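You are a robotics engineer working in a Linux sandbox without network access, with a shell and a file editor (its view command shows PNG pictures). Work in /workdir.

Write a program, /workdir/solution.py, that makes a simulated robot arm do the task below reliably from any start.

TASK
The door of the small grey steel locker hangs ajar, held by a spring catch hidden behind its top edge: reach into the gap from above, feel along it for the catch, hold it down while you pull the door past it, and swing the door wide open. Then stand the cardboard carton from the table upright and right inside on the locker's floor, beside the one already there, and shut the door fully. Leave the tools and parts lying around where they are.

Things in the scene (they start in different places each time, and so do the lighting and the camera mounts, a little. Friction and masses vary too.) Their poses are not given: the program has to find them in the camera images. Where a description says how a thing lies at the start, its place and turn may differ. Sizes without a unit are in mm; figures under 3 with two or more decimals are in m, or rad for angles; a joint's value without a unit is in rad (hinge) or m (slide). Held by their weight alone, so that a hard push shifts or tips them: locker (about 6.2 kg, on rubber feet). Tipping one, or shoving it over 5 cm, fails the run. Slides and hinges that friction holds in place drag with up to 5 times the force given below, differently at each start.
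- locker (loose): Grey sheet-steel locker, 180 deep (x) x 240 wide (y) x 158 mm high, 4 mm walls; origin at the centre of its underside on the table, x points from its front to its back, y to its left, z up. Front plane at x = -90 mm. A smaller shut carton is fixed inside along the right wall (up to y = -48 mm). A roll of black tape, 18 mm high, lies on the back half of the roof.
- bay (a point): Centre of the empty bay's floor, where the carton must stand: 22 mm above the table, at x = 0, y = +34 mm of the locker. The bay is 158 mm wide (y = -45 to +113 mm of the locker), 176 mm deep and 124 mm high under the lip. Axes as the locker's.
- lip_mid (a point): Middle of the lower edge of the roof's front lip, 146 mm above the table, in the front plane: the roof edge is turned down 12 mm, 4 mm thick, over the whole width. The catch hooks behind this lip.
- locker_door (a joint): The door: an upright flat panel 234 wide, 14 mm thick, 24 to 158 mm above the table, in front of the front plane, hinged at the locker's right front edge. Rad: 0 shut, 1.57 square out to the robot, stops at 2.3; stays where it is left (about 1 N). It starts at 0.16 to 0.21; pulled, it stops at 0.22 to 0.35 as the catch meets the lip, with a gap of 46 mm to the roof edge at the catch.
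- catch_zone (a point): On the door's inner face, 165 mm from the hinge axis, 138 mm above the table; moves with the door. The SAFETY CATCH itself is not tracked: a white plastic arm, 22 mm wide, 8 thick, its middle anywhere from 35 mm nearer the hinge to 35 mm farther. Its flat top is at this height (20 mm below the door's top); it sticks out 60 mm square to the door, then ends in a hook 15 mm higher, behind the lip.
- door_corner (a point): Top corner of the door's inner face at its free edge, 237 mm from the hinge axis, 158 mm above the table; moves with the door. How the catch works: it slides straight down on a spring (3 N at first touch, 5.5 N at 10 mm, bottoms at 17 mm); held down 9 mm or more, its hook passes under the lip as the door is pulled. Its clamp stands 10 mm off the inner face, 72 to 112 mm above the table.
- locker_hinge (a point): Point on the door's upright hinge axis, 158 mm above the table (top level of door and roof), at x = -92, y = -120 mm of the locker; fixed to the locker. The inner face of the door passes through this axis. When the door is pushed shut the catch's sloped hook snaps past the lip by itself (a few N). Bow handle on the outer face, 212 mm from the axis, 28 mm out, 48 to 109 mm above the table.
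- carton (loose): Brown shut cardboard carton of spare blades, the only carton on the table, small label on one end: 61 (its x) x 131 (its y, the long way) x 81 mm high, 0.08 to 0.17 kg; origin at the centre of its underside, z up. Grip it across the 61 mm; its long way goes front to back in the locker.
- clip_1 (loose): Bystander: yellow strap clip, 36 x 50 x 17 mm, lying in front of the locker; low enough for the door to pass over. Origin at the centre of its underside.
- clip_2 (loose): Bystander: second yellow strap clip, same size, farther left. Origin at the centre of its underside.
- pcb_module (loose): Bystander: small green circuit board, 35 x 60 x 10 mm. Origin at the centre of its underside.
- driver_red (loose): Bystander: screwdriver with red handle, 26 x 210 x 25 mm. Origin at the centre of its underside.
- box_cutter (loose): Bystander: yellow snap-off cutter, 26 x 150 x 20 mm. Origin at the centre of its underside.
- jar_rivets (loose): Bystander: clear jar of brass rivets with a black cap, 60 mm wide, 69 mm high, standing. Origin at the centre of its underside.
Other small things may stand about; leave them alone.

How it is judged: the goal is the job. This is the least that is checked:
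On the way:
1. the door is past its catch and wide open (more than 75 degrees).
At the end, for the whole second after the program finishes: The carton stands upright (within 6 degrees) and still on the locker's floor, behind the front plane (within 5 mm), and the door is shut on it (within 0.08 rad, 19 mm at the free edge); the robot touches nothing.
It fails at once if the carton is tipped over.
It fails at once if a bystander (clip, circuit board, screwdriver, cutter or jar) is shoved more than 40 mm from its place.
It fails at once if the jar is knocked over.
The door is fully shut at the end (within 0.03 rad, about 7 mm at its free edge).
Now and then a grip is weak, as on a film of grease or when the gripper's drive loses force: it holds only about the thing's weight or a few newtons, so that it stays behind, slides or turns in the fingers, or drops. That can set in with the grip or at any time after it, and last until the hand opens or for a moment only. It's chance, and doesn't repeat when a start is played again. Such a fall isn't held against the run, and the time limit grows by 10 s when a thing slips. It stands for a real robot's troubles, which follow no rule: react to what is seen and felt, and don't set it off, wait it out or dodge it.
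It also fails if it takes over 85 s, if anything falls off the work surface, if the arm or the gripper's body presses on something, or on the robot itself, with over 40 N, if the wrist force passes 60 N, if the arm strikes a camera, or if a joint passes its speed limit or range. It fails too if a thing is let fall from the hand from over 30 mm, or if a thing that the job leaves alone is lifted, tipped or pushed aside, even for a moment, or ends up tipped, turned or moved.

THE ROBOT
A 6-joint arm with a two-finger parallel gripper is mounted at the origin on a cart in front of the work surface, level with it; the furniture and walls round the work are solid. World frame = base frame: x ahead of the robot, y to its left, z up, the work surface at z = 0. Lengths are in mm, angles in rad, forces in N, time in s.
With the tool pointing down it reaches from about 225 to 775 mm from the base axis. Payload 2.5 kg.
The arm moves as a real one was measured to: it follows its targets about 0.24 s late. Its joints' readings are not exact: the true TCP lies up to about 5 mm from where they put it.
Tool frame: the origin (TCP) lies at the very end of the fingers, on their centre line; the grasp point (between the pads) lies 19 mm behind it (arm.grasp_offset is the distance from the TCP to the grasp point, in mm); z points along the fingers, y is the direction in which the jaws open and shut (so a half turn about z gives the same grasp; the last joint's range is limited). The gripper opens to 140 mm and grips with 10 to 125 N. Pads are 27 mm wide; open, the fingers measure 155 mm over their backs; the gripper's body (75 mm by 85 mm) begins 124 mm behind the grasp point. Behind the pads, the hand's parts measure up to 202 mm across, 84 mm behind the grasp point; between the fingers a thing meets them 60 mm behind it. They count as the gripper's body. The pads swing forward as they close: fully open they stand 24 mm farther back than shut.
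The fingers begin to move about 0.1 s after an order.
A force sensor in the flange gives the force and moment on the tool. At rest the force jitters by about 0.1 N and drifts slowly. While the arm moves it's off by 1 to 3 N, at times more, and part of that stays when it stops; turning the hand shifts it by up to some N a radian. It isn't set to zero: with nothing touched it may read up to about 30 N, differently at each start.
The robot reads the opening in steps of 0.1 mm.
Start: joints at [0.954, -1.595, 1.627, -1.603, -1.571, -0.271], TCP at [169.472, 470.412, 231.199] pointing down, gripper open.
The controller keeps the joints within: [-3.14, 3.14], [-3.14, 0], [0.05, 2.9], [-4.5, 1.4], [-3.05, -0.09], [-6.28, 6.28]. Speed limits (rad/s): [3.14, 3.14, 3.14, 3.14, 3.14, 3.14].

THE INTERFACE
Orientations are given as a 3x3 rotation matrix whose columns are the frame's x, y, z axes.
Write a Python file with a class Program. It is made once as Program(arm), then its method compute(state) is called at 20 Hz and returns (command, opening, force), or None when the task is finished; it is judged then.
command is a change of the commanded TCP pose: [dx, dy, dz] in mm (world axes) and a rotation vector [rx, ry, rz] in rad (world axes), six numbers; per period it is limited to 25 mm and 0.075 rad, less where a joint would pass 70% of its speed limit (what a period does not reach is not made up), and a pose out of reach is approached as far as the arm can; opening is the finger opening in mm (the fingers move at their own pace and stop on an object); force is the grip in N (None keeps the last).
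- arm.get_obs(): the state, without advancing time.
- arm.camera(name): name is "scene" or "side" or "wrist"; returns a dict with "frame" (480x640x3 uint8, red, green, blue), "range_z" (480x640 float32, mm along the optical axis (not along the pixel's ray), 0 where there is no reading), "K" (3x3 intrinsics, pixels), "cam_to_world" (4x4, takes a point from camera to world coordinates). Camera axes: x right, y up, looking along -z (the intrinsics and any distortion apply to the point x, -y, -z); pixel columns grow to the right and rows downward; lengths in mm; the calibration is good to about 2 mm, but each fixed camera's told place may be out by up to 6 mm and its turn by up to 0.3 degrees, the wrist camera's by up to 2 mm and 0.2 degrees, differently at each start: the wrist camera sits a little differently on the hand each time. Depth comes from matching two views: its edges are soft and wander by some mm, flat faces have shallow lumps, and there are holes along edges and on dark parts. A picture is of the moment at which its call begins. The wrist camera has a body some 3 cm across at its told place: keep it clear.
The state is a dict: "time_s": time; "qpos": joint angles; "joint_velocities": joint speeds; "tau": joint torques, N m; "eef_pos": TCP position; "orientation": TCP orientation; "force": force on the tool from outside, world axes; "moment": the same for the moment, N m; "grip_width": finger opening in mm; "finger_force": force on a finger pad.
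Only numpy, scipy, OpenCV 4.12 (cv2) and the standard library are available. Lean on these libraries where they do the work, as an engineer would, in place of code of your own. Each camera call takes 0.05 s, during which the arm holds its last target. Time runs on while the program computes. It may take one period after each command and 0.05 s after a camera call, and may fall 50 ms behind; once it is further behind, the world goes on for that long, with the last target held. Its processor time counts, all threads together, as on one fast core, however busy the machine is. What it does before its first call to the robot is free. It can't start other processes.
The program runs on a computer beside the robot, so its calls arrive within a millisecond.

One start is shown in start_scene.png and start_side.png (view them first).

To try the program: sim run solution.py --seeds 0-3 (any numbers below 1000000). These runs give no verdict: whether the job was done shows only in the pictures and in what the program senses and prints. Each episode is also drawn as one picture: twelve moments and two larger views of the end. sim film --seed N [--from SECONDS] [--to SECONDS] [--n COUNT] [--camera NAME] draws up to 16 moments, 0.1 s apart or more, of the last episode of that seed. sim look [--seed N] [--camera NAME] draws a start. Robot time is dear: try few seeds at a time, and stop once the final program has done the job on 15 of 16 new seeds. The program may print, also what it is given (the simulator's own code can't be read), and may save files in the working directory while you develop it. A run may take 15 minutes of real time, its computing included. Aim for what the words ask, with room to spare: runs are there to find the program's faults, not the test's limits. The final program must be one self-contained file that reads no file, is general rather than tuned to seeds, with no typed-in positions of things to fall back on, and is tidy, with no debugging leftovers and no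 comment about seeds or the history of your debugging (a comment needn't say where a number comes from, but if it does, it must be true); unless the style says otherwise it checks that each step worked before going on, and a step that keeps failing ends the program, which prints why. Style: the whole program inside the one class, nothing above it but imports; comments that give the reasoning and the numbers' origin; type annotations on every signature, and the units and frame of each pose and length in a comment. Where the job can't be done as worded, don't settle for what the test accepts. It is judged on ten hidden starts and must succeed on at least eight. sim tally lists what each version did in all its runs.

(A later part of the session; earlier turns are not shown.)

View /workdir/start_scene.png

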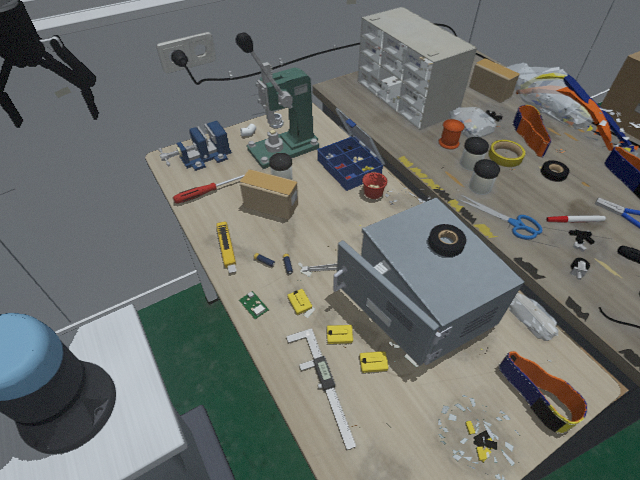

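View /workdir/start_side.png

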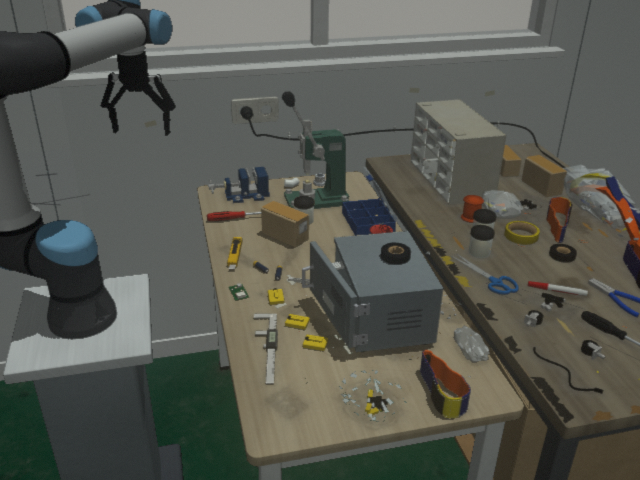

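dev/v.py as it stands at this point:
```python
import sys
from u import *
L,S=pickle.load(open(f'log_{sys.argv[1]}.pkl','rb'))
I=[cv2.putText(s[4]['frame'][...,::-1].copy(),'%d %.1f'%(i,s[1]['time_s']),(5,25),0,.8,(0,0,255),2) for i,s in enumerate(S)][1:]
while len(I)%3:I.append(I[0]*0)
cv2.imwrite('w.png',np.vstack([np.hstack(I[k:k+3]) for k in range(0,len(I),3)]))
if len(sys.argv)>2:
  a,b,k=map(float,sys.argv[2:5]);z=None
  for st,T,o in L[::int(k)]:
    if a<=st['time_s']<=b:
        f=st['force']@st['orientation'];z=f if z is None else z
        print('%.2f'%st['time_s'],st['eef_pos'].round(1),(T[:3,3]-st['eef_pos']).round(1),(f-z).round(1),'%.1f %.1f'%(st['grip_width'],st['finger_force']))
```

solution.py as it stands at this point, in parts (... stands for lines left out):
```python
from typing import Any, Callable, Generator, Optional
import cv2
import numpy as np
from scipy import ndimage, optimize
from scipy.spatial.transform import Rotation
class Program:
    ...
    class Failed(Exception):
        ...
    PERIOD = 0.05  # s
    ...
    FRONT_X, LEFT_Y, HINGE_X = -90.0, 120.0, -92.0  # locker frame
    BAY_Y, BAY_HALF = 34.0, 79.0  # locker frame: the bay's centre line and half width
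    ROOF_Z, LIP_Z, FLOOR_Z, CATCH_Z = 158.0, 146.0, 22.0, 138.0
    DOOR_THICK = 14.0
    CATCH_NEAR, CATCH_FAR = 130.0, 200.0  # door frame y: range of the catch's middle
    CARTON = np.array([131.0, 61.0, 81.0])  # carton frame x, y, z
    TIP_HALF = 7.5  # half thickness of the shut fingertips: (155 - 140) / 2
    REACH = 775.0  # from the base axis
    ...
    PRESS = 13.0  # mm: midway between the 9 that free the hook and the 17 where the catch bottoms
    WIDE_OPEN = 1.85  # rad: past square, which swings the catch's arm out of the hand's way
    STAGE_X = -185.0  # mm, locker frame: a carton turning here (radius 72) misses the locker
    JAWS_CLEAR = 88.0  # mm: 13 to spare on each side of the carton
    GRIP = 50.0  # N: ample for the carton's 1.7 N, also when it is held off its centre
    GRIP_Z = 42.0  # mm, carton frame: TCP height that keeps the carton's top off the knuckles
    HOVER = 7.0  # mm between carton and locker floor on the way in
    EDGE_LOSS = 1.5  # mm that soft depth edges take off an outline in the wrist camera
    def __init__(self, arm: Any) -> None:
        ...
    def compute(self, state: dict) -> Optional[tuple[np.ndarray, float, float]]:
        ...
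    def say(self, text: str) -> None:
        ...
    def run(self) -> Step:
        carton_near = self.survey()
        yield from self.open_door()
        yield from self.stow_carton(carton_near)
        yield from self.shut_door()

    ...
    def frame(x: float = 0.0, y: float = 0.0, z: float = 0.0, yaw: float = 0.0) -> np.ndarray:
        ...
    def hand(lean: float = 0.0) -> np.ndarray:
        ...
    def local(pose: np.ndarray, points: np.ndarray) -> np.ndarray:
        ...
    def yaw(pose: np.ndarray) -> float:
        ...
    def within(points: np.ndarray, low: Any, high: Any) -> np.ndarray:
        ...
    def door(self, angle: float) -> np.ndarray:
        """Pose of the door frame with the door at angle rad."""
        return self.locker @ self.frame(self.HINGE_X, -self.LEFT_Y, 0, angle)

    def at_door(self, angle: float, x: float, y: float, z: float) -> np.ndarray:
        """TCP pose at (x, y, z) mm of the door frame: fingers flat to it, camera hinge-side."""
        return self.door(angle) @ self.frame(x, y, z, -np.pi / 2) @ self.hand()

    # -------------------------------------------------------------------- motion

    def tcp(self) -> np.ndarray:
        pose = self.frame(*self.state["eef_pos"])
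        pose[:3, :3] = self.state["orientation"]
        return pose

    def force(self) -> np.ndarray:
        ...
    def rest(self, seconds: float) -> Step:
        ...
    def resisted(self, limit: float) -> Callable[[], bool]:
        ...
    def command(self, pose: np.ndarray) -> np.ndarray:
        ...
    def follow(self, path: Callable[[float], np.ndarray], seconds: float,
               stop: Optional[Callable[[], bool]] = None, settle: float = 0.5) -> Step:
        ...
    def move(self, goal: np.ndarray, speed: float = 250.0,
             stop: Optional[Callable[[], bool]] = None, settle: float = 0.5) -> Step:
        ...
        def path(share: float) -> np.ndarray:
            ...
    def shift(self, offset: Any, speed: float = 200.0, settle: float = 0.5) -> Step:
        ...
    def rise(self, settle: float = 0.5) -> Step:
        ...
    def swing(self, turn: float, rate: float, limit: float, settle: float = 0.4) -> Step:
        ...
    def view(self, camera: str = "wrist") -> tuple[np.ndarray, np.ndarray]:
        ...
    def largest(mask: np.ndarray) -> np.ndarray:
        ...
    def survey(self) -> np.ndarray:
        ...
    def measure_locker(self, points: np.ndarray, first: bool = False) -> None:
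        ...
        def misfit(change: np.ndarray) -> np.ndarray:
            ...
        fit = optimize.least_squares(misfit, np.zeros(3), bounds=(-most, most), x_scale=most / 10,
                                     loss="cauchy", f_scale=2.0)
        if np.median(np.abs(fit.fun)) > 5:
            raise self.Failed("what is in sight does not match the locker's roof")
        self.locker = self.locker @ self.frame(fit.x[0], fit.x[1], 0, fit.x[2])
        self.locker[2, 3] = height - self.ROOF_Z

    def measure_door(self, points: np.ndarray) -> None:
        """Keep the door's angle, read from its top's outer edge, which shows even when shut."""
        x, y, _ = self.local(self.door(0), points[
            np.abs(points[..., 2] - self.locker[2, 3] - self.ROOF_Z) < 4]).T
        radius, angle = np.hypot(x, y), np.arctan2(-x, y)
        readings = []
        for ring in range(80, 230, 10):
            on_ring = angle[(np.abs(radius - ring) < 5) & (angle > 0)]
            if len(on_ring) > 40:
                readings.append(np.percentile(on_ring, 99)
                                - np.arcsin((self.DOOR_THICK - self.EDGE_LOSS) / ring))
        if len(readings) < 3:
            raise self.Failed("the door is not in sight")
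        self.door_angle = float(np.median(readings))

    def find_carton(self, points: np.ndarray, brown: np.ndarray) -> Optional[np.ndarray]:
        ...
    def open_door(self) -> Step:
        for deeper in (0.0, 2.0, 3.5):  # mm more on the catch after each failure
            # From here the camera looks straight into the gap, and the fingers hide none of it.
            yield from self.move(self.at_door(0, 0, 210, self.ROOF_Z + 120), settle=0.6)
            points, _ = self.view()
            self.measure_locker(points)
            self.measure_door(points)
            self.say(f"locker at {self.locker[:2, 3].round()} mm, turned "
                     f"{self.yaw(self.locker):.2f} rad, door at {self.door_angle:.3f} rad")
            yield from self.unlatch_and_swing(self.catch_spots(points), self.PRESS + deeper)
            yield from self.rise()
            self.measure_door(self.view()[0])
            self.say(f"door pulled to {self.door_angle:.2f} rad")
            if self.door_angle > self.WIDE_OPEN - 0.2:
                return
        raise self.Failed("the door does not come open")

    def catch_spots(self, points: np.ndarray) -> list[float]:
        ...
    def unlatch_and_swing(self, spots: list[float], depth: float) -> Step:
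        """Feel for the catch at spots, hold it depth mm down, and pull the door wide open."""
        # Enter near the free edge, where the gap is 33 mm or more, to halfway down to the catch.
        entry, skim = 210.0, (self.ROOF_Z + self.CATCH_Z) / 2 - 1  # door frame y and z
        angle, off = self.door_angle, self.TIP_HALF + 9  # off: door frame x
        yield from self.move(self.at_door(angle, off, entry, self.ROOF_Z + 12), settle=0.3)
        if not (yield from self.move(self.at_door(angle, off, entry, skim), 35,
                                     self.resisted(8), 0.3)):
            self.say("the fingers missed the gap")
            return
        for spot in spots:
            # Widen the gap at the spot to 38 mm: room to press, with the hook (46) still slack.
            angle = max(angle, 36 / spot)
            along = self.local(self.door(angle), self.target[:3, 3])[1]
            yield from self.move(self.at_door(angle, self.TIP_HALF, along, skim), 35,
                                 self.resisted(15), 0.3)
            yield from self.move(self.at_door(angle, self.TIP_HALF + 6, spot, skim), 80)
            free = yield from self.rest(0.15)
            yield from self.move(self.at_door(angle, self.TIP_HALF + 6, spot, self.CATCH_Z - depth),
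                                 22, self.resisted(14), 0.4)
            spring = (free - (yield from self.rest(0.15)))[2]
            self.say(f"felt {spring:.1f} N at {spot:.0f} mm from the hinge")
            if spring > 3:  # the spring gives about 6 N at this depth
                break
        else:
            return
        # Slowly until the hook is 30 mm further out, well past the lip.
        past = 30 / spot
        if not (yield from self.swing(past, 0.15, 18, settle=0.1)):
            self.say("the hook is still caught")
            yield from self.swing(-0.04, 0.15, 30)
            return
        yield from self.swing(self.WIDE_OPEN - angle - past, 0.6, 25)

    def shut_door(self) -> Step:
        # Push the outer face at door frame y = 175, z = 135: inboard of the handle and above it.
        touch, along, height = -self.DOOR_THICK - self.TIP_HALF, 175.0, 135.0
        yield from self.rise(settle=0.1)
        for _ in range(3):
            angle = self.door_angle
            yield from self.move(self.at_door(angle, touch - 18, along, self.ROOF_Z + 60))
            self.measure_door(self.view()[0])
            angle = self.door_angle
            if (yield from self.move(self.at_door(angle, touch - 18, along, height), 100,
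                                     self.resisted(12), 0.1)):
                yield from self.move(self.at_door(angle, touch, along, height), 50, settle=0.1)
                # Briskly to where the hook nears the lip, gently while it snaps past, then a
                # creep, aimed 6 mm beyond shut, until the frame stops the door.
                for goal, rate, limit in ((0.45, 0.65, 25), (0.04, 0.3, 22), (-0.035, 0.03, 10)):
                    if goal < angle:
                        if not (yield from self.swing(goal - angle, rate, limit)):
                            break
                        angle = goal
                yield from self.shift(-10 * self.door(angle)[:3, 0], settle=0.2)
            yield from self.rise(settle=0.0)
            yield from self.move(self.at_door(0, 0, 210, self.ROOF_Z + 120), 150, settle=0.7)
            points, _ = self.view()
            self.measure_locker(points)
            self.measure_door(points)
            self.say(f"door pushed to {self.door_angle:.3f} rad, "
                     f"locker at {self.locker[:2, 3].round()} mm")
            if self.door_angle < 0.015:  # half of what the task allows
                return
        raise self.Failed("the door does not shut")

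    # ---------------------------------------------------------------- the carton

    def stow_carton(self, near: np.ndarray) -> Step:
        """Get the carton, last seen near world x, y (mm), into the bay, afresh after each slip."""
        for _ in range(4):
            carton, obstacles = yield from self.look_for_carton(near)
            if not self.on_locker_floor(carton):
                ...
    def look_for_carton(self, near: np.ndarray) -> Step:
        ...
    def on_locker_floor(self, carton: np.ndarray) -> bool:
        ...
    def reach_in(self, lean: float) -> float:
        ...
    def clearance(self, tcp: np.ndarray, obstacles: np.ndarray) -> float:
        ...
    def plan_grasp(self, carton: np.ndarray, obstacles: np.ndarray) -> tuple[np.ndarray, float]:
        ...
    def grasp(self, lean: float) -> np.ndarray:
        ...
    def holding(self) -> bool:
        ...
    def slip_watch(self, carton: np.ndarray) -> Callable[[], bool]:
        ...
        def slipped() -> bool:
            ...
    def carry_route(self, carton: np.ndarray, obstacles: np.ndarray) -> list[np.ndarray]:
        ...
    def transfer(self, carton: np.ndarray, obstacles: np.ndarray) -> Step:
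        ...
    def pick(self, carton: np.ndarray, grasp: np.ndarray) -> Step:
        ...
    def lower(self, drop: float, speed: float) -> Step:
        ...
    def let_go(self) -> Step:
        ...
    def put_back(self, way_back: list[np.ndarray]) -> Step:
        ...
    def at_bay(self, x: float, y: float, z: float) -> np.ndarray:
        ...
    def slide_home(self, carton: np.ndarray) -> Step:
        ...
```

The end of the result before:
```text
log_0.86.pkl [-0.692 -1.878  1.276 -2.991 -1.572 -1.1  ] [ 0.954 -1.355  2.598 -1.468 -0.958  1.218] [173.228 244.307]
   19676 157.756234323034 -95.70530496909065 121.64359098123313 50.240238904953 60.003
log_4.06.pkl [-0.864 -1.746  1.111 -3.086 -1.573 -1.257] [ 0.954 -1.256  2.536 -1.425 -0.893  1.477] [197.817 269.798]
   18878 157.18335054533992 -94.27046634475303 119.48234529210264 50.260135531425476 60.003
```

```bash
cd /workdir; python3 - <<'E'
s=open('solution.py').read()
s=s.replace('''    def measure_door(''','''    def measure_mouth(self, points: np.ndarray) -> None:
        """Shift the locker's pose to the roof's front left corner, all that shows from in front."""
        roof = self.local(self.locker, points)
        roof = roof[self.within(roof, (self.FRONT_X - 12, 0, self.ROOF_Z - 8),
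                                (0, self.LEFT_Y + 12, self.ROOF_Z + 8))]
        if len(roof) > 2000:
            height = np.median(roof[:, 2])
            x, y, _ = roof[np.abs(roof[:, 2] - height) < 2].T
            self.locker = self.locker @ self.frame(np.percentile(x, 2) - self.FRONT_X,
                                                   np.percentile(y, 99.7) - self.LEFT_Y,
                                                   height - self.ROOF_Z)

    def measure_door(''')
s=s.replace('''        self.measure_locker(points)
        held =''','''        self.measure_mouth(points)
        held =''')
s=s.replace('''        yield from self.swing(self.WIDE_OPEN - angle - past, 0.6, 25)
''','''        # Come off the catch for the fast swing: the late arm cuts the curve and would drag on it.
        angle += past
        yield from self.move(self.at_door(angle, self.TIP_HALF + 9, spot, skim), 60, settle=0.1)
        yield from self.swing(self.WIDE_OPEN - angle, 0.6, 25)
''')
open('solution.py','w').write(s)
E
cat solution.py dev/dbg.txt > dev/d.py; time sim run dev/d.py --seeds 1-4
```

```text
seed 1: ran (46.55 s)
  peaks (forces smoothed over 0.04 s; joint_speed as a share of its limit): {'wrist_N': 44.45, 'joint_speed': 0.52}
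  printed:
      0.0 s     L [692.4 -29.7  -1.3] 0.192
      3.8 s     L [696.  -23.5  -2.6] 0.185
      3.8 s  locker at [696. -24.] mm, turned 0.19 rad, door at 0.187 rad
      9.8 s  felt 6.2 N at 132 mm from the hinge
     15.6 s  door pulled to 1.76 rad
     17.8 s     C [589.4 194.6  -2.6] 0.715 up [0.004 0.   ]
     17.8 s  carton at [589. 195.] mm, turned 0.72 rad; hand leans 0.7 rad with 8 mm of room
     19.5 s     C [587.9 191.2  -2.9] 0.713 up [-0.     0.006]
     27.7 s     C [508.2 -21.3  43.8] 0.185 up [ 0.    -0.003]
     33.9 s     C [6.248e+02 1.000e-01 1.930e+01] 0.174 up [0.    0.007]
     33.9 s  carton set down at x = -60, y = 35 mm of the locker
     38.1 s  carton 23 mm behind the front, 81 mm high
     45.2 s     L [697.2 -21.5  -2.5] 0.211
     45.2 s  giving up: the door is not in sight
    log 0.86
seed 2: ran (50.77 s, 0.12 s of it while the program computed)
  peaks (forces smoothed over 0.04 s; joint_speed as a share of its limit): {'wrist_N': 53.88, 'joint_speed': 0.51}
  printed:
      0.0 s     L [ 692.8 -163.8   -1. ] -0.152
      4.2 s     L [ 701.1 -163.3   -4. ] -0.155
      4.2 s  locker at [ 701. -163.] mm, turned -0.15 rad, door at 0.172 rad
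      9.4 s  felt 6.7 N at 175 mm from the hinge
     14.9 s  door pulled to 1.80 rad
     17.5 s     C [517.5 198.8  -3.5] 1.340 up [0.005 0.001]
     17.5 s  carton at [517. 199.] mm, turned 1.34 rad; hand leans 0.7 rad with 44 mm of room
     19.9 s     C [518.3 196.6  -4.3] 1.348 up [-0.001  0.   ]
     28.3 s     C [ 524.1 -100.    42.5] -0.147 up [0.001 0.001]
     34.6 s     C [ 644.  -121.2   18. ] -0.147 up [0.003 0.006]
     34.6 s  carton set down at x = -60, y = 34 mm of the locker
     38.8 s  carton 23 mm behind the front, 81 mm high
     49.4 s     L [ 687.4 -161.6   -4.1] -0.153
     49.4 s  giving up: the door is not in sight
    log 0.31
seed 3: ran (50.48 s, 0.18 s of it while the program computed)
  peaks (forces smoothed over 0.04 s; joint_speed as a share of its limit): {'wrist_N': 54.42, 'joint_speed': 0.41}
  printed:
      0.0 s     L [ 7.003e+02 -1.460e+02 -1.000e-01] 0.016
      4.1 s     L [ 706.7 -142.4   -3.5] 0.038
      4.1 s  locker at [ 707. -142.] mm, turned 0.04 rad, door at 0.198 rad
     10.0 s  felt 7.0 N at 137 mm from the hinge
     15.7 s  door pulled to 1.78 rad
     18.0 s     C [598.8 130.3  -3.6] 0.716 up [0.003 0.001]
     18.0 s  carton at [599. 130.] mm, turned 0.72 rad; hand leans 0.7 rad with 50 mm of room
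     19.8 s     C [598.  128.1  -3.3] 0.715 up [0.002 0.002]
     28.0 s     C [ 520.  -113.9   43.5] 0.046 up [0.001 0.001]
     34.2 s     C [ 641.9 -109.4   19.3] 0.029 up [0.002 0.005]
     34.2 s  carton set down at x = -60, y = 34 mm of the locker
     38.5 s  carton 24 mm behind the front, 81 mm high
     49.1 s     L [ 693.3 -142.6   -3.5] 0.039
     49.1 s  giving up: the door is not in sight
    log 3.50
seed 4: stopped at 47.00 s: the force at the wrist passed 60 N (47.0 s)
  peaks (forces smoothed over 0.04 s; joint_speed as a share of its limit): {'wrist_N': 60.12, 'joint_speed': 0.49}
  printed:
      0.0 s     L [690.8 -54.5   1.3] -0.185
      4.2 s     L [703.2 -50.5  -5.1] -0.155
      4.2 s  locker at [703. -51.] mm, turned -0.15 rad, door at 0.204 rad
      9.4 s  felt 8.3 N at 168 mm from the hinge
     15.0 s  door pulled to 1.79 rad
     17.3 s     C [617.1 244.4  -5.4] -0.587 up [ 0.003 -0.001]
     17.3 s  carton at [617. 244.] mm, turned -0.59 rad; hand leans 0.7 rad with 5 mm of room
     18.9 s     C [618.  241.4  -4.3] -0.582 up [0.003 0.005]
     27.8 s     C [525.3  12.6  83.3] -0.175 up [ 0.002 -0.001]
     34.8 s     C [648.7  -5.7  18.2] -0.134 up [0.005 0.009]
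     34.8 s  carton set down at x = -60, y = 35 mm of the locker
     39.0 s  carton 26 mm behind the front, 81 mm high
seed 1 drawn, picture: /workdir/pics/film_11_1.png
seed 2 drawn, picture: /workdir/pics/film_11_2.png
seed 3 drawn, picture: /workdir/pics/film_11_3.png
seed 4 drawn, picture: /workdir/pics/film_11_4.png
4 run

real	5m8.173s
user	0m0.091s
sys	0m0.027s
```

```bash
cd /workdir/dev; python3 v.py 0.86 38 46 3; cp w.png o.png; echo;  python3 v.py 0.31 41 49 2
```

View /workdir/dev/o.png

View /workdir/pics/film_11_2.png

```text
38.00 [522.5 -19.1  53.2] [-0.5 -0.1  0. ] [0. 0. 0.] 34.0 0.0
38.20 [522.1 -19.1  53.3] [-0.1 -0.   5.5] [0.2 0.1 0.3] 34.0 0.0
38.35 [521.9 -19.1  55. ] [ 0.1 -0.  31. ] [0.1 1.3 0.8] 34.0 0.0
38.50 [522.2 -19.3  67.9] [-0.2  0.2 60.1] [-0.9  0.3  1. ] 34.0 0.0
38.65 [523.2 -20.1  96.4] [-1.2  0.9 76. ] [-0.1 -0.8  1.5] 34.0 0.0
38.80 [524.2 -20.8 135.2] [-2.2  1.6 70.4] [ 1.2  1.  -0.4] 34.0 0.0
38.95 [524.2 -20.8 174. ] [-2.2  1.6 44. ] [-0.9 -0.2 -0.8] 34.0 0.0
39.10 [523.4 -20.1 201.1] [-1.7 -0.5 16.8] [ 0.6 -1.  -1.5] 34.0 0.0
39.25 [522.4 -20.1 212.6] [ -5.  -21.9   5.1] [-0.6 -0.6 -0.4] 34.0 0.0
39.40 [520.4 -28.9 216. ] [-11.6 -55.6   1.3] [-1.9 -1.9 -0.7] 34.0 0.0
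39.55 [516.1 -55.4 216.6] [-18.2 -83.3   0. ] [ 0.4 -0.9 -0.1] 34.0 0.0
39.70 [508.8 -98.2 216.5] [-21.9 -94.9  -0.5] [ 0.4 -1.9  0.9] 34.0 0.0
39.85 [ 498.7 -148.8  216. ] [-20.4 -86.7  -0.5] [ 0.1 -0.6  0.4] 34.0 0.0
40.00 [ 488.1 -196.9  215.5] [-14.1 -60.   -0.2] [1.7 1.4 4.1] 34.0 0.0
40.15 [ 480.  -232.4  215.1] [ -6.3 -25.9   0.2] [ 3.5 -0.6  3.3] 34.0 0.0
40.30 [ 475.9 -249.7  215. ] [-2.2 -8.6  0.3] [4.2 0.3 3.4] 34.0 0.0
40.45 [ 474.4 -255.7  215.2] [-0.7 -2.6  0.1] [ 3.7 -0.4  3. ] 34.0 0.0
40.60 [ 473.9 -257.5  215.2] [-0.2 -0.8 -0.7] [ 4.4 -0.4  3.1] 34.0 0.0
40.80 [ 473.8 -258.2  215. ] [  0.2  -0.6 -10.6] [ 4.4 -0.6  2.8] 34.0 0.0
40.95 [ 473.9 -258.5  210.8] [  0.6  -1.  -25.7] [3.6 0.6 1.3] 34.0 0.0
41.10 [ 474.4 -259.2  198.8] [  0.8  -1.3 -36.4] [ 3.6 -0.5  1.4] 34.0 0.0
41.25 [ 475.  -260.   180.3] [  0.8  -1.2 -37.2] [ 3.9 -0.3  2.5] 34.0 0.0
41.40 [ 475.5 -260.8  160.1] [  0.5  -0.9 -27.2] [ 2.3 -0.6  1.9] 34.0 0.0
41.55 [ 474.6 -264.   146.3] [ 1.2  2.7 -3.2] [-23.7   3.3 -31.6] 34.0 17.7
41.70 [ 474.3 -264.9  143. ] [ 1.1  4.1 12.2] [-21.9   4.9 -27.7] 34.0 16.3
41.85 [ 476.4 -262.4  149.7] [-1.   1.6  5.6] [ 7.3  3.  -8.3] 34.0 5.9
42.00 [ 476.8 -261.2  154.1] [-1.4  0.4 25.6] [ 6.5  0.9 -0.9] 34.0 1.4
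42.15 [ 475.3 -260.7  163.4] [ 0.1 -0.  51.5] [ 3.3 -0.4  4. ] 34.0 0.0
42.30 [ 475.9 -261.2  189.1] [ 0.   2.  29.2] [4.8 0.8 2. ] 34.0 0.0
42.45 [ 476.1 -260.7  208.1] [ 2.6  9.3 11.6] [3.7 0.3 2.6] 34.0 0.0
42.60 [ 477.1 -256.7  215.7] [ 6.5 19.4  6.6] [3.  0.2 2.9] 34.0 0.0
42.75 [ 480.2 -247.5  219.5] [10.4 30.1  6.5] [3.  0.6 3. ] 34.0 0.0
42.90 [ 485.5 -232.6  222.9] [13.8 40.   7.7] [3.6 0.4 3.5] 34.0 0.0
43.05 [ 492.7 -212.3  226.9] [16.5 48.3  9. ] [3.8 2.6 3.1] 34.0 0.0
43.20 [ 501.6 -187.5  231.6] [18.5 54.6 10.1] [3.3 1.3 4. ] 34.0 0.0
43.35 [ 511.7 -159.1  236.9] [19.6 58.5 10.8] [3.7 2.9 2.2] 34.0 0.0
43.50 [ 522.6 -128.4  242.6] [20.  59.8 11. ] [5.4 2.1 2.1] 34.0 0.0
43.65 [533.7 -96.8 248.4] [19.5 58.6 10.7] [7.1 3.2 1.4] 34.0 0.0
43.80 [544.6 -65.5 254.3] [18.1 54.7 10. ] [7.2 2.1 2.7] 34.0 0.0
43.95 [554.9 -36.  259.8] [16.  48.5  8.8] [7.8 1.7 2.5] 34.0 0.0
44.10 [564.   -9.5 264.6] [13.3 40.1  7.3] [8.4 3.1 2.7] 34.0 0.0
44.25 [571.6  12.7 268.7] [ 9.9 29.9  5.4] [7.2 3.  3.9] 34.0 0.0
44.40 [577.3  29.9 271.9] [ 6.1 18.4  3.3] [7.  2.8 2.9] 34.0 0.0
44.55 [581.   41.  273.9] [2.5 7.7 1.4] [8.9 1.4 3.5] 34.0 0.0
44.70 [582.7  46.2 274.8] [0.8 2.5 0.5] [8.4 2.5 4.6] 34.0 0.0
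44.85 [583.3  47.9 275.1] [0.2 0.7 0.1] [9.3 2.2 3.7] 34.0 0.0
45.00 [583.5  48.5 275.2] [0.1 0.2 0.1] [9.3 2.  3.3] 34.0 0.0
45.15 [583.5  48.6 275.3] [0.  0.1 0. ] [9.2 2.4 3.4] 34.0 0.0

41.01 [ 422.4 -313.5  213.7] [-5.1 -7.4  0.3] [0. 0. 0.] 34.0 0.0
41.11 [ 419.6 -317.6  213.8] [-2.3 -3.4  0.2] [-0.4  0.4  0.6] 34.0 0.0
41.21 [ 418.3 -319.5  213.9] [-1.1 -1.5  0.1] [-0.1  0.   0.3] 34.0 0.0
41.31 [ 417.7 -320.3  213.9] [-0.5 -0.7 -0.7] [ 0.2 -0.7  1. ] 34.0 0.0
41.46 [ 417.4 -320.8  213.9] [-0.2 -0.1 -6.2] [ 0.3 -0.7  1.4] 34.0 0.0
41.56 [ 417.4 -320.9  213. ] [ -0.2   0.1 -15.6] [0.5 0.2 0.7] 34.0 0.0
41.66 [ 417.4 -321.   209.5] [ -0.2   0.3 -25.7] [-0.4 -0.3  0.2] 34.0 0.0
41.76 [ 417.4 -321.   202.4] [ -0.3   0.4 -33.7] [-0.5 -1.2  0.2] 34.0 0.0
41.86 [ 417.5 -321.   191.8] [ -0.3   0.5 -37.9] [-0.9 -0.5  1.1] 34.0 0.0
41.96 [ 417.5 -321.   179. ] [ -0.4   0.6 -37.2] [ 0.8 -1.5  0.6] 34.0 0.0
42.06 [ 417.4 -320.9  165.3] [ -0.3   0.6 -31.6] [-0.4 -1.1  0.2] 34.0 0.0
42.16 [ 417.3 -320.7  152.7] [ -0.3   0.4 -21.8] [ 0.2 -0.1  0.8] 34.0 0.0
42.26 [ 417.2 -320.5  142.8] [ -0.1   0.2 -11.9] [0.5 0.4 0.3] 34.0 0.0
42.36 [ 417.1 -320.4  136.6] [-0.2  2.7 -5.7] [ 0.5 -0.   0.2] 34.0 0.0
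42.46 [ 417.1 -320.1  133.6] [-0.7  8.8 -2.7] [0.7 0.2 0.4] 34.0 0.0
42.56 [ 416.9 -318.4  132.2] [-0.9 13.5 -1.3] [ 0.5  1.6 -1.7] 34.0 0.7
42.66 [ 416.6 -314.6  131.6] [-0.8 12.2 -0.7] [-0.6  2.9 -0.3] 34.0 0.7
42.76 [ 416.3 -309.7  131.3] [-0.5  7.4 -0.4] [-1.5  0.7  0.2] 34.0 0.6
42.86 [ 416.1 -306.1  131.3] [-0.6  5.1 -0.3] [-0.6  1.4 -0.2] 34.0 0.5
42.96 [ 416.  -304.1  131.1] [-1.1  6.9 -0.2] [-1.2  1.9 -0.4] 34.0 0.6
43.06 [ 415.7 -302.3  131.2] [-1.8 11.5 -0.2] [-0.6  1.7 -0.8] 34.0 0.7
43.16 [ 415.2 -299.2  131.1] [-2.2 17.3 -0.2] [-1.2  2.1 -1.5] 34.0 0.7
43.26 [ 414.5 -294.3  131.1] [-1.9 23.5 -0.2] [-0.6  1.6 -0.7] 34.0 0.8
43.36 [ 413.7 -287.3  131.1] [-0.8 29.4 -0.2] [-0.9  1.9 -0. ] 34.0 0.8
43.46 [ 413.1 -278.   131.1] [ 1.2 34.7 -0.1] [-1.2  0.6  0. ] 34.0 0.9
43.56 [ 413.1 -266.7  131.1] [ 4.2 39.1 -0.1] [-1.5  2.1 -0.1] 34.0 0.9
43.66 [ 414.1 -253.6  131. ] [ 8.  42.3 -0.1] [-1.7  2.1 -0. ] 34.0 0.9
43.76 [ 416.3 -239.2  131. ] [12.3 44.1 -0.1] [-1.5  2.4 -0.4] 34.0 0.9
43.86 [ 419.9 -223.9  131. ] [16.9 44.5 -0.1] [-0.7  2.7  0.7] 34.0 0.9
43.96 [ 425.2 -208.1  131. ] [21.2 43.4 -0.1] [0.5 3.  0.9] 34.0 0.9
44.06 [ 432.  -192.5  131. ] [25. 41. -0.] [-1.1  2.5 -0.5] 34.0 0.9
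44.16 [ 440.3 -177.5  131. ] [27.9 37.5 -0. ] [0.3 2.9 1.1] 34.0 0.8
44.26 [ 449.7 -163.6  131. ] [29.5 33.2 -0. ] [0.3 2.  0.7] 34.0 0.8
44.36 [ 460.  -151.1  131. ] [29.7 28.4 -0. ] [1.5 2.6 1.2] 34.0 0.7
44.46 [ 470.7 -140.3  131. ] [28.4 23.5 -0.1] [3.  2.9 1.2] 34.0 0.6
44.56 [ 481.1 -131.2  131.1] [25.7 18.7 -0.1] [2.6 3.4 2.4] 34.0 0.6
44.66 [ 490.8 -123.8  131.1] [21.7 14.2 -0.1] [3.  2.2 1.2] 34.0 0.6
44.76 [ 499.4 -118.   131.1] [16.7 10.  -0.1] [ 3.8  1.9 -0. ] 34.0 0.5
44.86 [ 506.4 -113.7  131. ] [11.   6.3 -0.1] [3.2 2.7 0.6] 34.0 0.5
44.96 [ 511.4 -110.8  131. ] [ 5.9  3.4 -0.1] [4.7 2.6 1. ] 34.0 0.5
45.06 [ 514.5 -109.1  131. ] [ 2.9  1.7 -0.1] [4.  1.7 0.7] 34.0 0.5
45.16 [ 516.  -108.3  131. ] [ 1.4  0.9 -0. ] [3.6 1.8 0.9] 34.0 0.5
45.26 [ 516.7 -107.9  131. ] [ 0.7  0.5 -0. ] [4.3 2.8 0.7] 34.0 0.5
45.36 [ 517.  -107.7  131. ] [ 1.1  0.7 -0. ] [3.8 2.3 0.8] 34.0 0.5
45.46 [ 517.3 -107.6  131. ] [ 3.4  1.6 -0. ] [3.9 2.3 0.9] 34.0 0.6
45.56 [ 517.9 -107.3  131. ] [ 6.7  3.  -0. ] [4.7 2.7 0.9] 34.0 0.8
45.66 [ 519.3 -106.7  130.9] [10.7  4.3  0. ] [ 4.1  7.1 -1.6] 34.0 2.8
45.76 [ 522.1 -105.5  130.9] [14.4  5.3  0. ] [ 3.   7.5 -1.3] 34.0 3.2
45.86 [ 526.1 -103.9  130.9] [17.8  5.8  0.1] [ 1.7 12.2 -3.5] 34.0 5.0
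45.96 [ 532.  -101.9  130.9] [19.7  5.6  0.1] [3.6 2.2 1.9] 34.0 0.4
46.06 [538.6 -99.9 131. ] [20.9  5.2 -0.1] [ 3.5  3.4 -0.2] 34.0 0.9
46.16 [545.8 -97.9 131. ] [21.3  4.3 -0.1] [ 3.8  2.2 -0.2] 34.0 0.7
46.26 [553.3 -96.2 131. ] [20.6  3.3 -0.1] [3.7 2.6 1.3] 34.0 0.7
46.36 [560.8 -94.8 131. ] [18.9  2.3 -0. ] [3.2 2.  1.4] 34.0 0.7
46.46 [567.8 -93.8 130.9] [16.1  1.4 -0. ] [5.1 1.1 1.1] 34.0 0.6
46.56 [574.1 -93.1 130.9] [12.5  0.8  0. ] [4.3 2.4 3.3] 34.0 0.6
46.66 [578.9 -92.7 130.8] [8.6 0.4 0.1] [ 2.7 14.3 -6. ] 34.0 7.2
46.76 [580.6 -92.3 130.9] [6. 0. 0.] [  1.6  40.4 -22.6] 33.9 19.8
46.86 [581.5 -92.  131. ] [ 2.4 -0.3 -0. ] [  1.4  46.6 -25.8] 33.9 23.1
46.96 [582.7 -91.8 131. ] [-0.7 -0.6 -0.1] [  1.5  37.6 -20.6] 33.9 18.9
47.06 [582.1 -91.9 131. ] [-0.1 -0.4 -0.1] [  2.   27.5 -14.6] 33.9 14.0
47.16 [581.6 -92.1 131. ] [-0.2 -0.5 -0.1] [ 2.9 20.6 -8.8] 33.9 9.9
47.26 [581.3 -92.1 131. ] [-4.1 -1.7 -0. ] [ 2.9 15.7 -6.8] 33.9 7.6
47.36 [580.7 -92.2 131. ] [-7.7 -2.9 -0. ] [ 2.   6.9 -2.3] 33.9 3.5
47.46 [578.9 -93.2 130.9] [-6.5 -2.1 -0. ] [ 4.6 -0.1  0.4] 34.0 0.0
47.56 [576.1 -94.2 131. ] [-3.7 -1.1 -0. ] [4.5 0.1 0.7] 34.0 0.0
47.66 [574.2 -94.8 131. ] [-1.8 -0.5  2.6] [4.  0.  1.5] 34.0 0.0
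47.76 [573.2 -95.  131.1] [-0.8 -0.3 21.6] [4.1 0.4 1.2] 34.0 0.0
47.86 [572.6 -95.1 134.2] [-0.2 -0.2 47.8] [3.5 0.5 2.3] 34.0 0.0
47.96 [572.5 -95.2 145.8] [-0.1 -0.1 62. ] [ 4.5 -0.2  3.1] 34.0 0.0
48.06 [573.  -95.5 165.7] [-0.6  0.2 52.3] [ 4.9 -0.1  2.3] 34.0 0.0
48.16 [573.5 -95.7 187.4] [ 2.8  3.1 35. ] [ 6.3 -0.8  0. ] 34.0 0.0
48.26 [573.7 -95.3 203.3] [13.  10.1 31.1] [4.7 0.5 1.8] 34.0 0.0
48.36 [576.1 -93.3 214.6] [24.2 17.6 35.4] [4.9 0.5 1. ] 34.0 0.0
48.46 [582.7 -88.7 226.2] [30.1 21.7 38.1] [4.6 0.4 0.9] 34.0 0.0
48.56 [592.9 -81.8 239.5] [27.4 20.1 33.3] [ 4.1 -0.4  1.5] 34.0 0.0
48.66 [603.8 -74.4 252.8] [17.4 13.3 21.1] [2.6 1.1 2.1] 34.0 0.0
48.76 [612.3 -68.2 263. ] [ 8.9  7.1 10.9] [ 2.9 -0.6  1.3] 34.0 0.0
48.86 [617.1 -64.5 268.9] [4.1 3.4 5.1] [4.2 0.5 1.4] 34.0 0.0
48.96 [619.4 -62.6 271.6] [1.9 1.5 2.4] [3.3 0.4 1. ] 34.0 0.0
```

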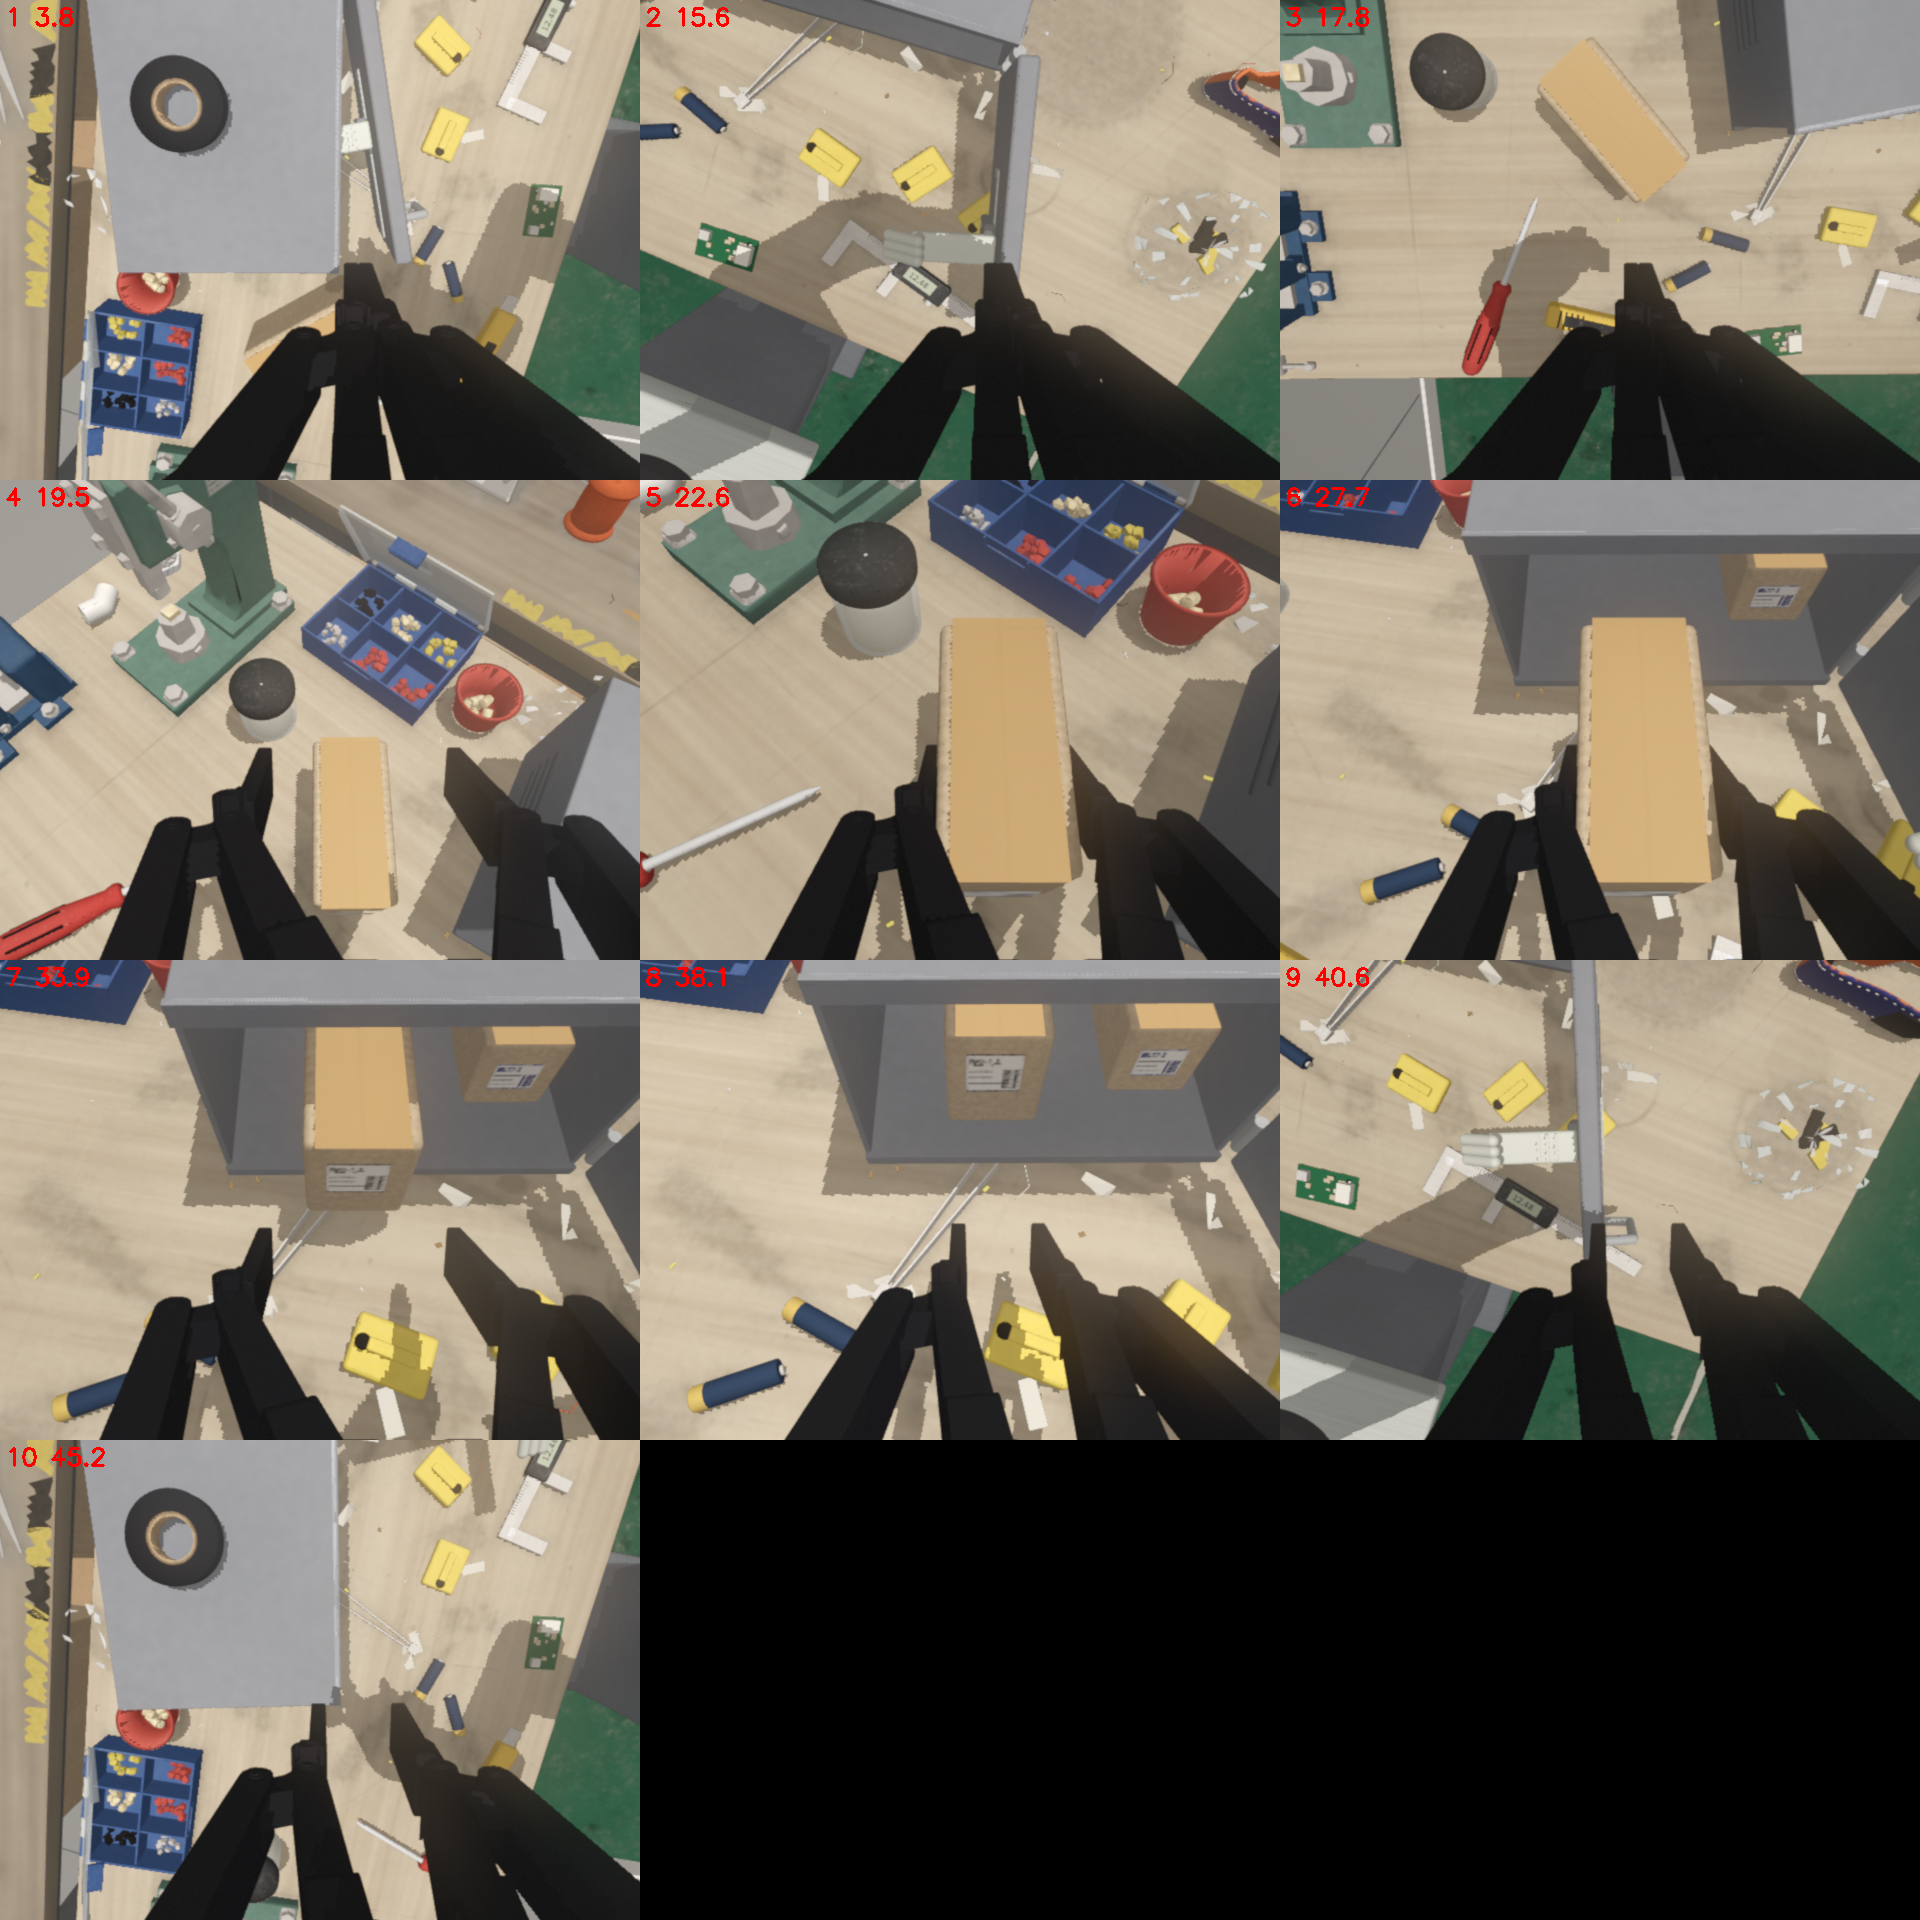

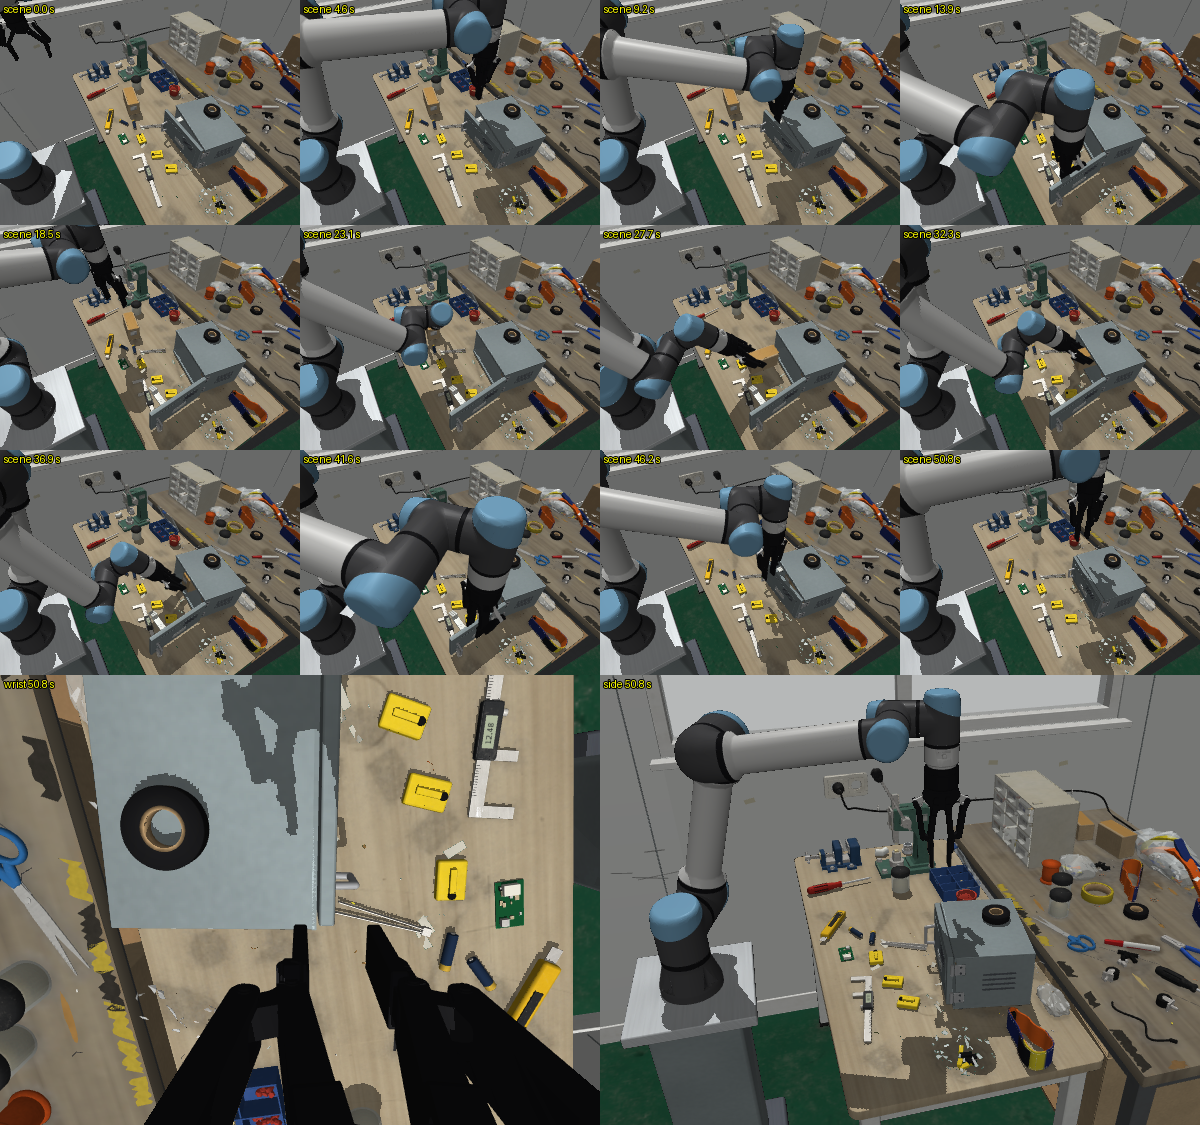

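```bash
cd /workdir; python3 - <<'E'
s=open('solution.py').read()
s=s.replace('''        yield from self.stow_carton(carton_near)
''','''        from_above = self.locker
        yield from self.stow_carton(carton_near)
        self.locker = from_above  # the hand points down again, with the errors it had then
''')
a=s.index("    def shut_door");b=s.index("    # ---------------------------------------------------------------- the carton")
s=s[:a]+'''    def shut_door(self) -> Step:
        # Push the outer face at door frame y = 175, z = 135: inboard of the handle and above it.
        touch, along, height = -self.DOOR_THICK - self.TIP_HALF, 175.0, 135.0
        self.opening = 0.0
        yield from self.rise(settle=0.1)
        for _ in range(3):
            yield from self.move(self.at_door(self.door_angle, touch - 18, along, self.ROOF_Z + 60))
            self.measure_door(self.view()[0])
            angle = self.door_angle
            if not (yield from self.move(self.at_door(angle, touch - 18, along, height), 70,
                                         self.resisted(10), 0.1)):
                self.say("the fingers came down on something")
                yield from self.rise()
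                continue
            yield from self.move(self.at_door(angle, touch, along, height), 50, settle=0.1)
            # Briskly to where the hook nears the lip, gently while it snaps past, then a creep,
            # aimed 7 mm beyond shut, until the locker is felt to stop the door.
            for goal, rate, limit in ((0.6, 0.65, 25), (0.035, 0.22, 22), (-0.04, 0.025, 8)):
                if goal < angle:
                    if not (yield from self.swing(goal - angle, rate, limit)):
                        break
                    angle = goal
            yield from self.shift(-10 * self.door(angle)[:3, 0], settle=0.2)
            yield from self.rise(settle=0.0)
            yield from self.move(self.over_door(angle), 150, settle=0.7)
            self.measure_door(self.view()[0])
            self.say(f"door pushed to {self.door_angle:.3f} rad")
            if self.door_angle < 0.015:  # half of what the task allows
                return
        raise self.Failed("the door does not shut")

'''+s[b:]
s=s.replace('''    # -------------------------------------------------------------------- motion
''','''    def over_door(self, angle: float) -> np.ndarray:
        """TCP pose from which the camera looks down on door, gap and roof, clear of the fingers."""
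        return self.at_door(angle, 0, 210, self.ROOF_Z + 120)

    # -------------------------------------------------------------------- motion
''')
s=s.replace('''            # From here the camera looks straight into the gap, and the fingers hide none of it.
            yield from self.move(self.at_door(0, 0, 210, self.ROOF_Z + 120), settle=0.6)
''','''            yield from self.move(self.over_door(0), settle=0.6)
''')
open('solution.py','w').write(s)
E
cat solution.py dev/dbg.txt > dev/d.py; time sim run dev/d.py --seeds 4,9,12,14
```

```text
seed 4: ran (54.2 s, 0.1 s of it while the program computed)
  peaks (forces smoothed over 0.04 s; joint_speed as a share of its limit): {'wrist_N': 16.32, 'joint_speed': 0.49}
  printed:
      0.0 s     L [690.8 -54.5   1.3] -0.185
      4.2 s     L [703.2 -50.8  -5.1] -0.158
      4.2 s  locker at [703. -51.] mm, turned -0.16 rad, door at 0.201 rad
      9.5 s  felt 8.3 N at 167 mm from the hinge
     15.1 s  door pulled to 1.78 rad
     17.4 s     C [617.1 244.6  -5.5] -0.584 up [ 0.003 -0.   ]
     17.4 s  carton at [617. 245.] mm, turned -0.58 rad; hand leans 0.7 rad with 5 mm of room
     19.1 s     C [618.1 241.5  -4.3] -0.583 up [0.003 0.005]
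     27.9 s     C [523.9  13.4  81.5] -0.172 up [ 0.019 -0.005]
     34.9 s     C [648.9  -5.9  18.2] -0.142 up [0.004 0.01 ]
     34.9 s  carton set down at x = -60, y = 35 mm of the locker
     39.1 s  carton 26 mm behind the front, 81 mm high
     52.9 s  door pushed to -0.000 rad
     52.9 s  done
    log 9.11
seed 9: ran (55.2 s, 0.05 s of it while the program computed)
  peaks (forces smoothed over 0.04 s; joint_speed as a share of its limit): {'wrist_N': 15.32, 'joint_speed': 0.43}
  printed:
      0.0 s     L [ 725.1 -167.8    1.8] 0.089
      3.9 s     L [ 733.4 -167.    -4. ] 0.125
      3.9 s  locker at [ 733. -167.] mm, turned 0.13 rad, door at 0.164 rad
      9.5 s  felt 6.7 N at 161 mm from the hinge
     15.1 s  door pulled to 1.79 rad
     18.0 s     C [576.7 229.8  -3.8] -0.974 up [0.002 0.003]
     18.0 s  carton at [577. 230.] mm, turned -0.97 rad; hand leans 0.7 rad with 6 mm of room
     20.0 s     C [575.3 228.4  -3.6] -0.978 up [0.007 0.01 ]
     29.4 s     C [ 545.2 -156.1   43. ] 0.103 up [ 0.002 -0.004]
     35.6 s     C [ 667.3 -138.1   19.2] 0.143 up [-0.     0.006]
     35.6 s  carton set down at x = -60, y = 35 mm of the locker
     39.9 s  carton 24 mm behind the front, 81 mm high
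     53.8 s  door pushed to 0.003 rad
     53.8 s  done
    log 3.64
seed 12: stopped at 22.70 s: the force at the wrist passed 60 N (22.7 s)
  peaks (forces smoothed over 0.04 s; joint_speed as a share of its limit): {'wrist_N': 60.06, 'joint_speed': 0.44}
  printed:
      0.0 s     L [700.2 -96.8  -1. ] -0.125
      4.1 s     L [706.5 -91.7  -1.9] -0.119
      4.1 s  locker at [706. -92.] mm, turned -0.12 rad, door at 0.202 rad
      9.0 s  felt 5.5 N at 190 mm from the hinge
     14.5 s  door pulled to 1.79 rad
     16.6 s     C [607.4 133.9  -1.9] 0.508 up [ 0.003 -0.002]
     16.6 s  carton at [607. 134.] mm, turned 0.51 rad; hand leans 0.7 rad with 21 mm of room
     18.2 s     C [605.4 132.4  -1.5] 0.511 up [0.001 0.002]
     22.3 s  the carton slipped
seed 14: ran (54.64 s, 0.19 s of it while the program computed)
  peaks (forces smoothed over 0.04 s; joint_speed as a share of its limit): {'wrist_N': 15.24, 'joint_speed': 0.49}
  printed:
      0.0 s     L [ 720.7 -166.6    2.1] 0.159
      3.8 s     L [ 727.  -166.7   -3.1] 0.153
      3.8 s  locker at [ 727. -167.] mm, turned 0.15 rad, door at 0.182 rad
      9.2 s  felt 6.3 N at 169 mm from the hinge
     14.7 s  door pulled to 1.79 rad
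     17.6 s     C [528.3 205.4  -2.8] -1.218 up [ 0.003 -0.001]
     17.6 s  carton at [528. 205.] mm, turned -1.22 rad; hand leans 0.7 rad with 21 mm of room
     19.9 s     C [528.9 203.6  -3.3] -1.207 up [0.003 0.005]
     28.8 s     C [ 538.4 -160.6   43.5] 0.156 up [ 0.001 -0.001]
     35.1 s     C [ 659.  -141.7   18.8] 0.154 up [0.001 0.003]
     35.1 s  carton set down at x = -61, y = 35 mm of the locker
     39.3 s  carton 25 mm behind the front, 81 mm high
     53.2 s  door pushed to -0.002 rad
     53.2 s  done
    log 4.75
seed 4 drawn, picture: /workdir/pics/film_15_4.png
seed 9 drawn, picture: /workdir/pics/film_15_9.png
seed 12 drawn, picture: /workdir/pics/film_15_12.png
seed 14 drawn, picture: /workdir/pics/film_15_14.png
4 run

real	9m43.586s
user	0m0.161s
sys	0m0.044s
```

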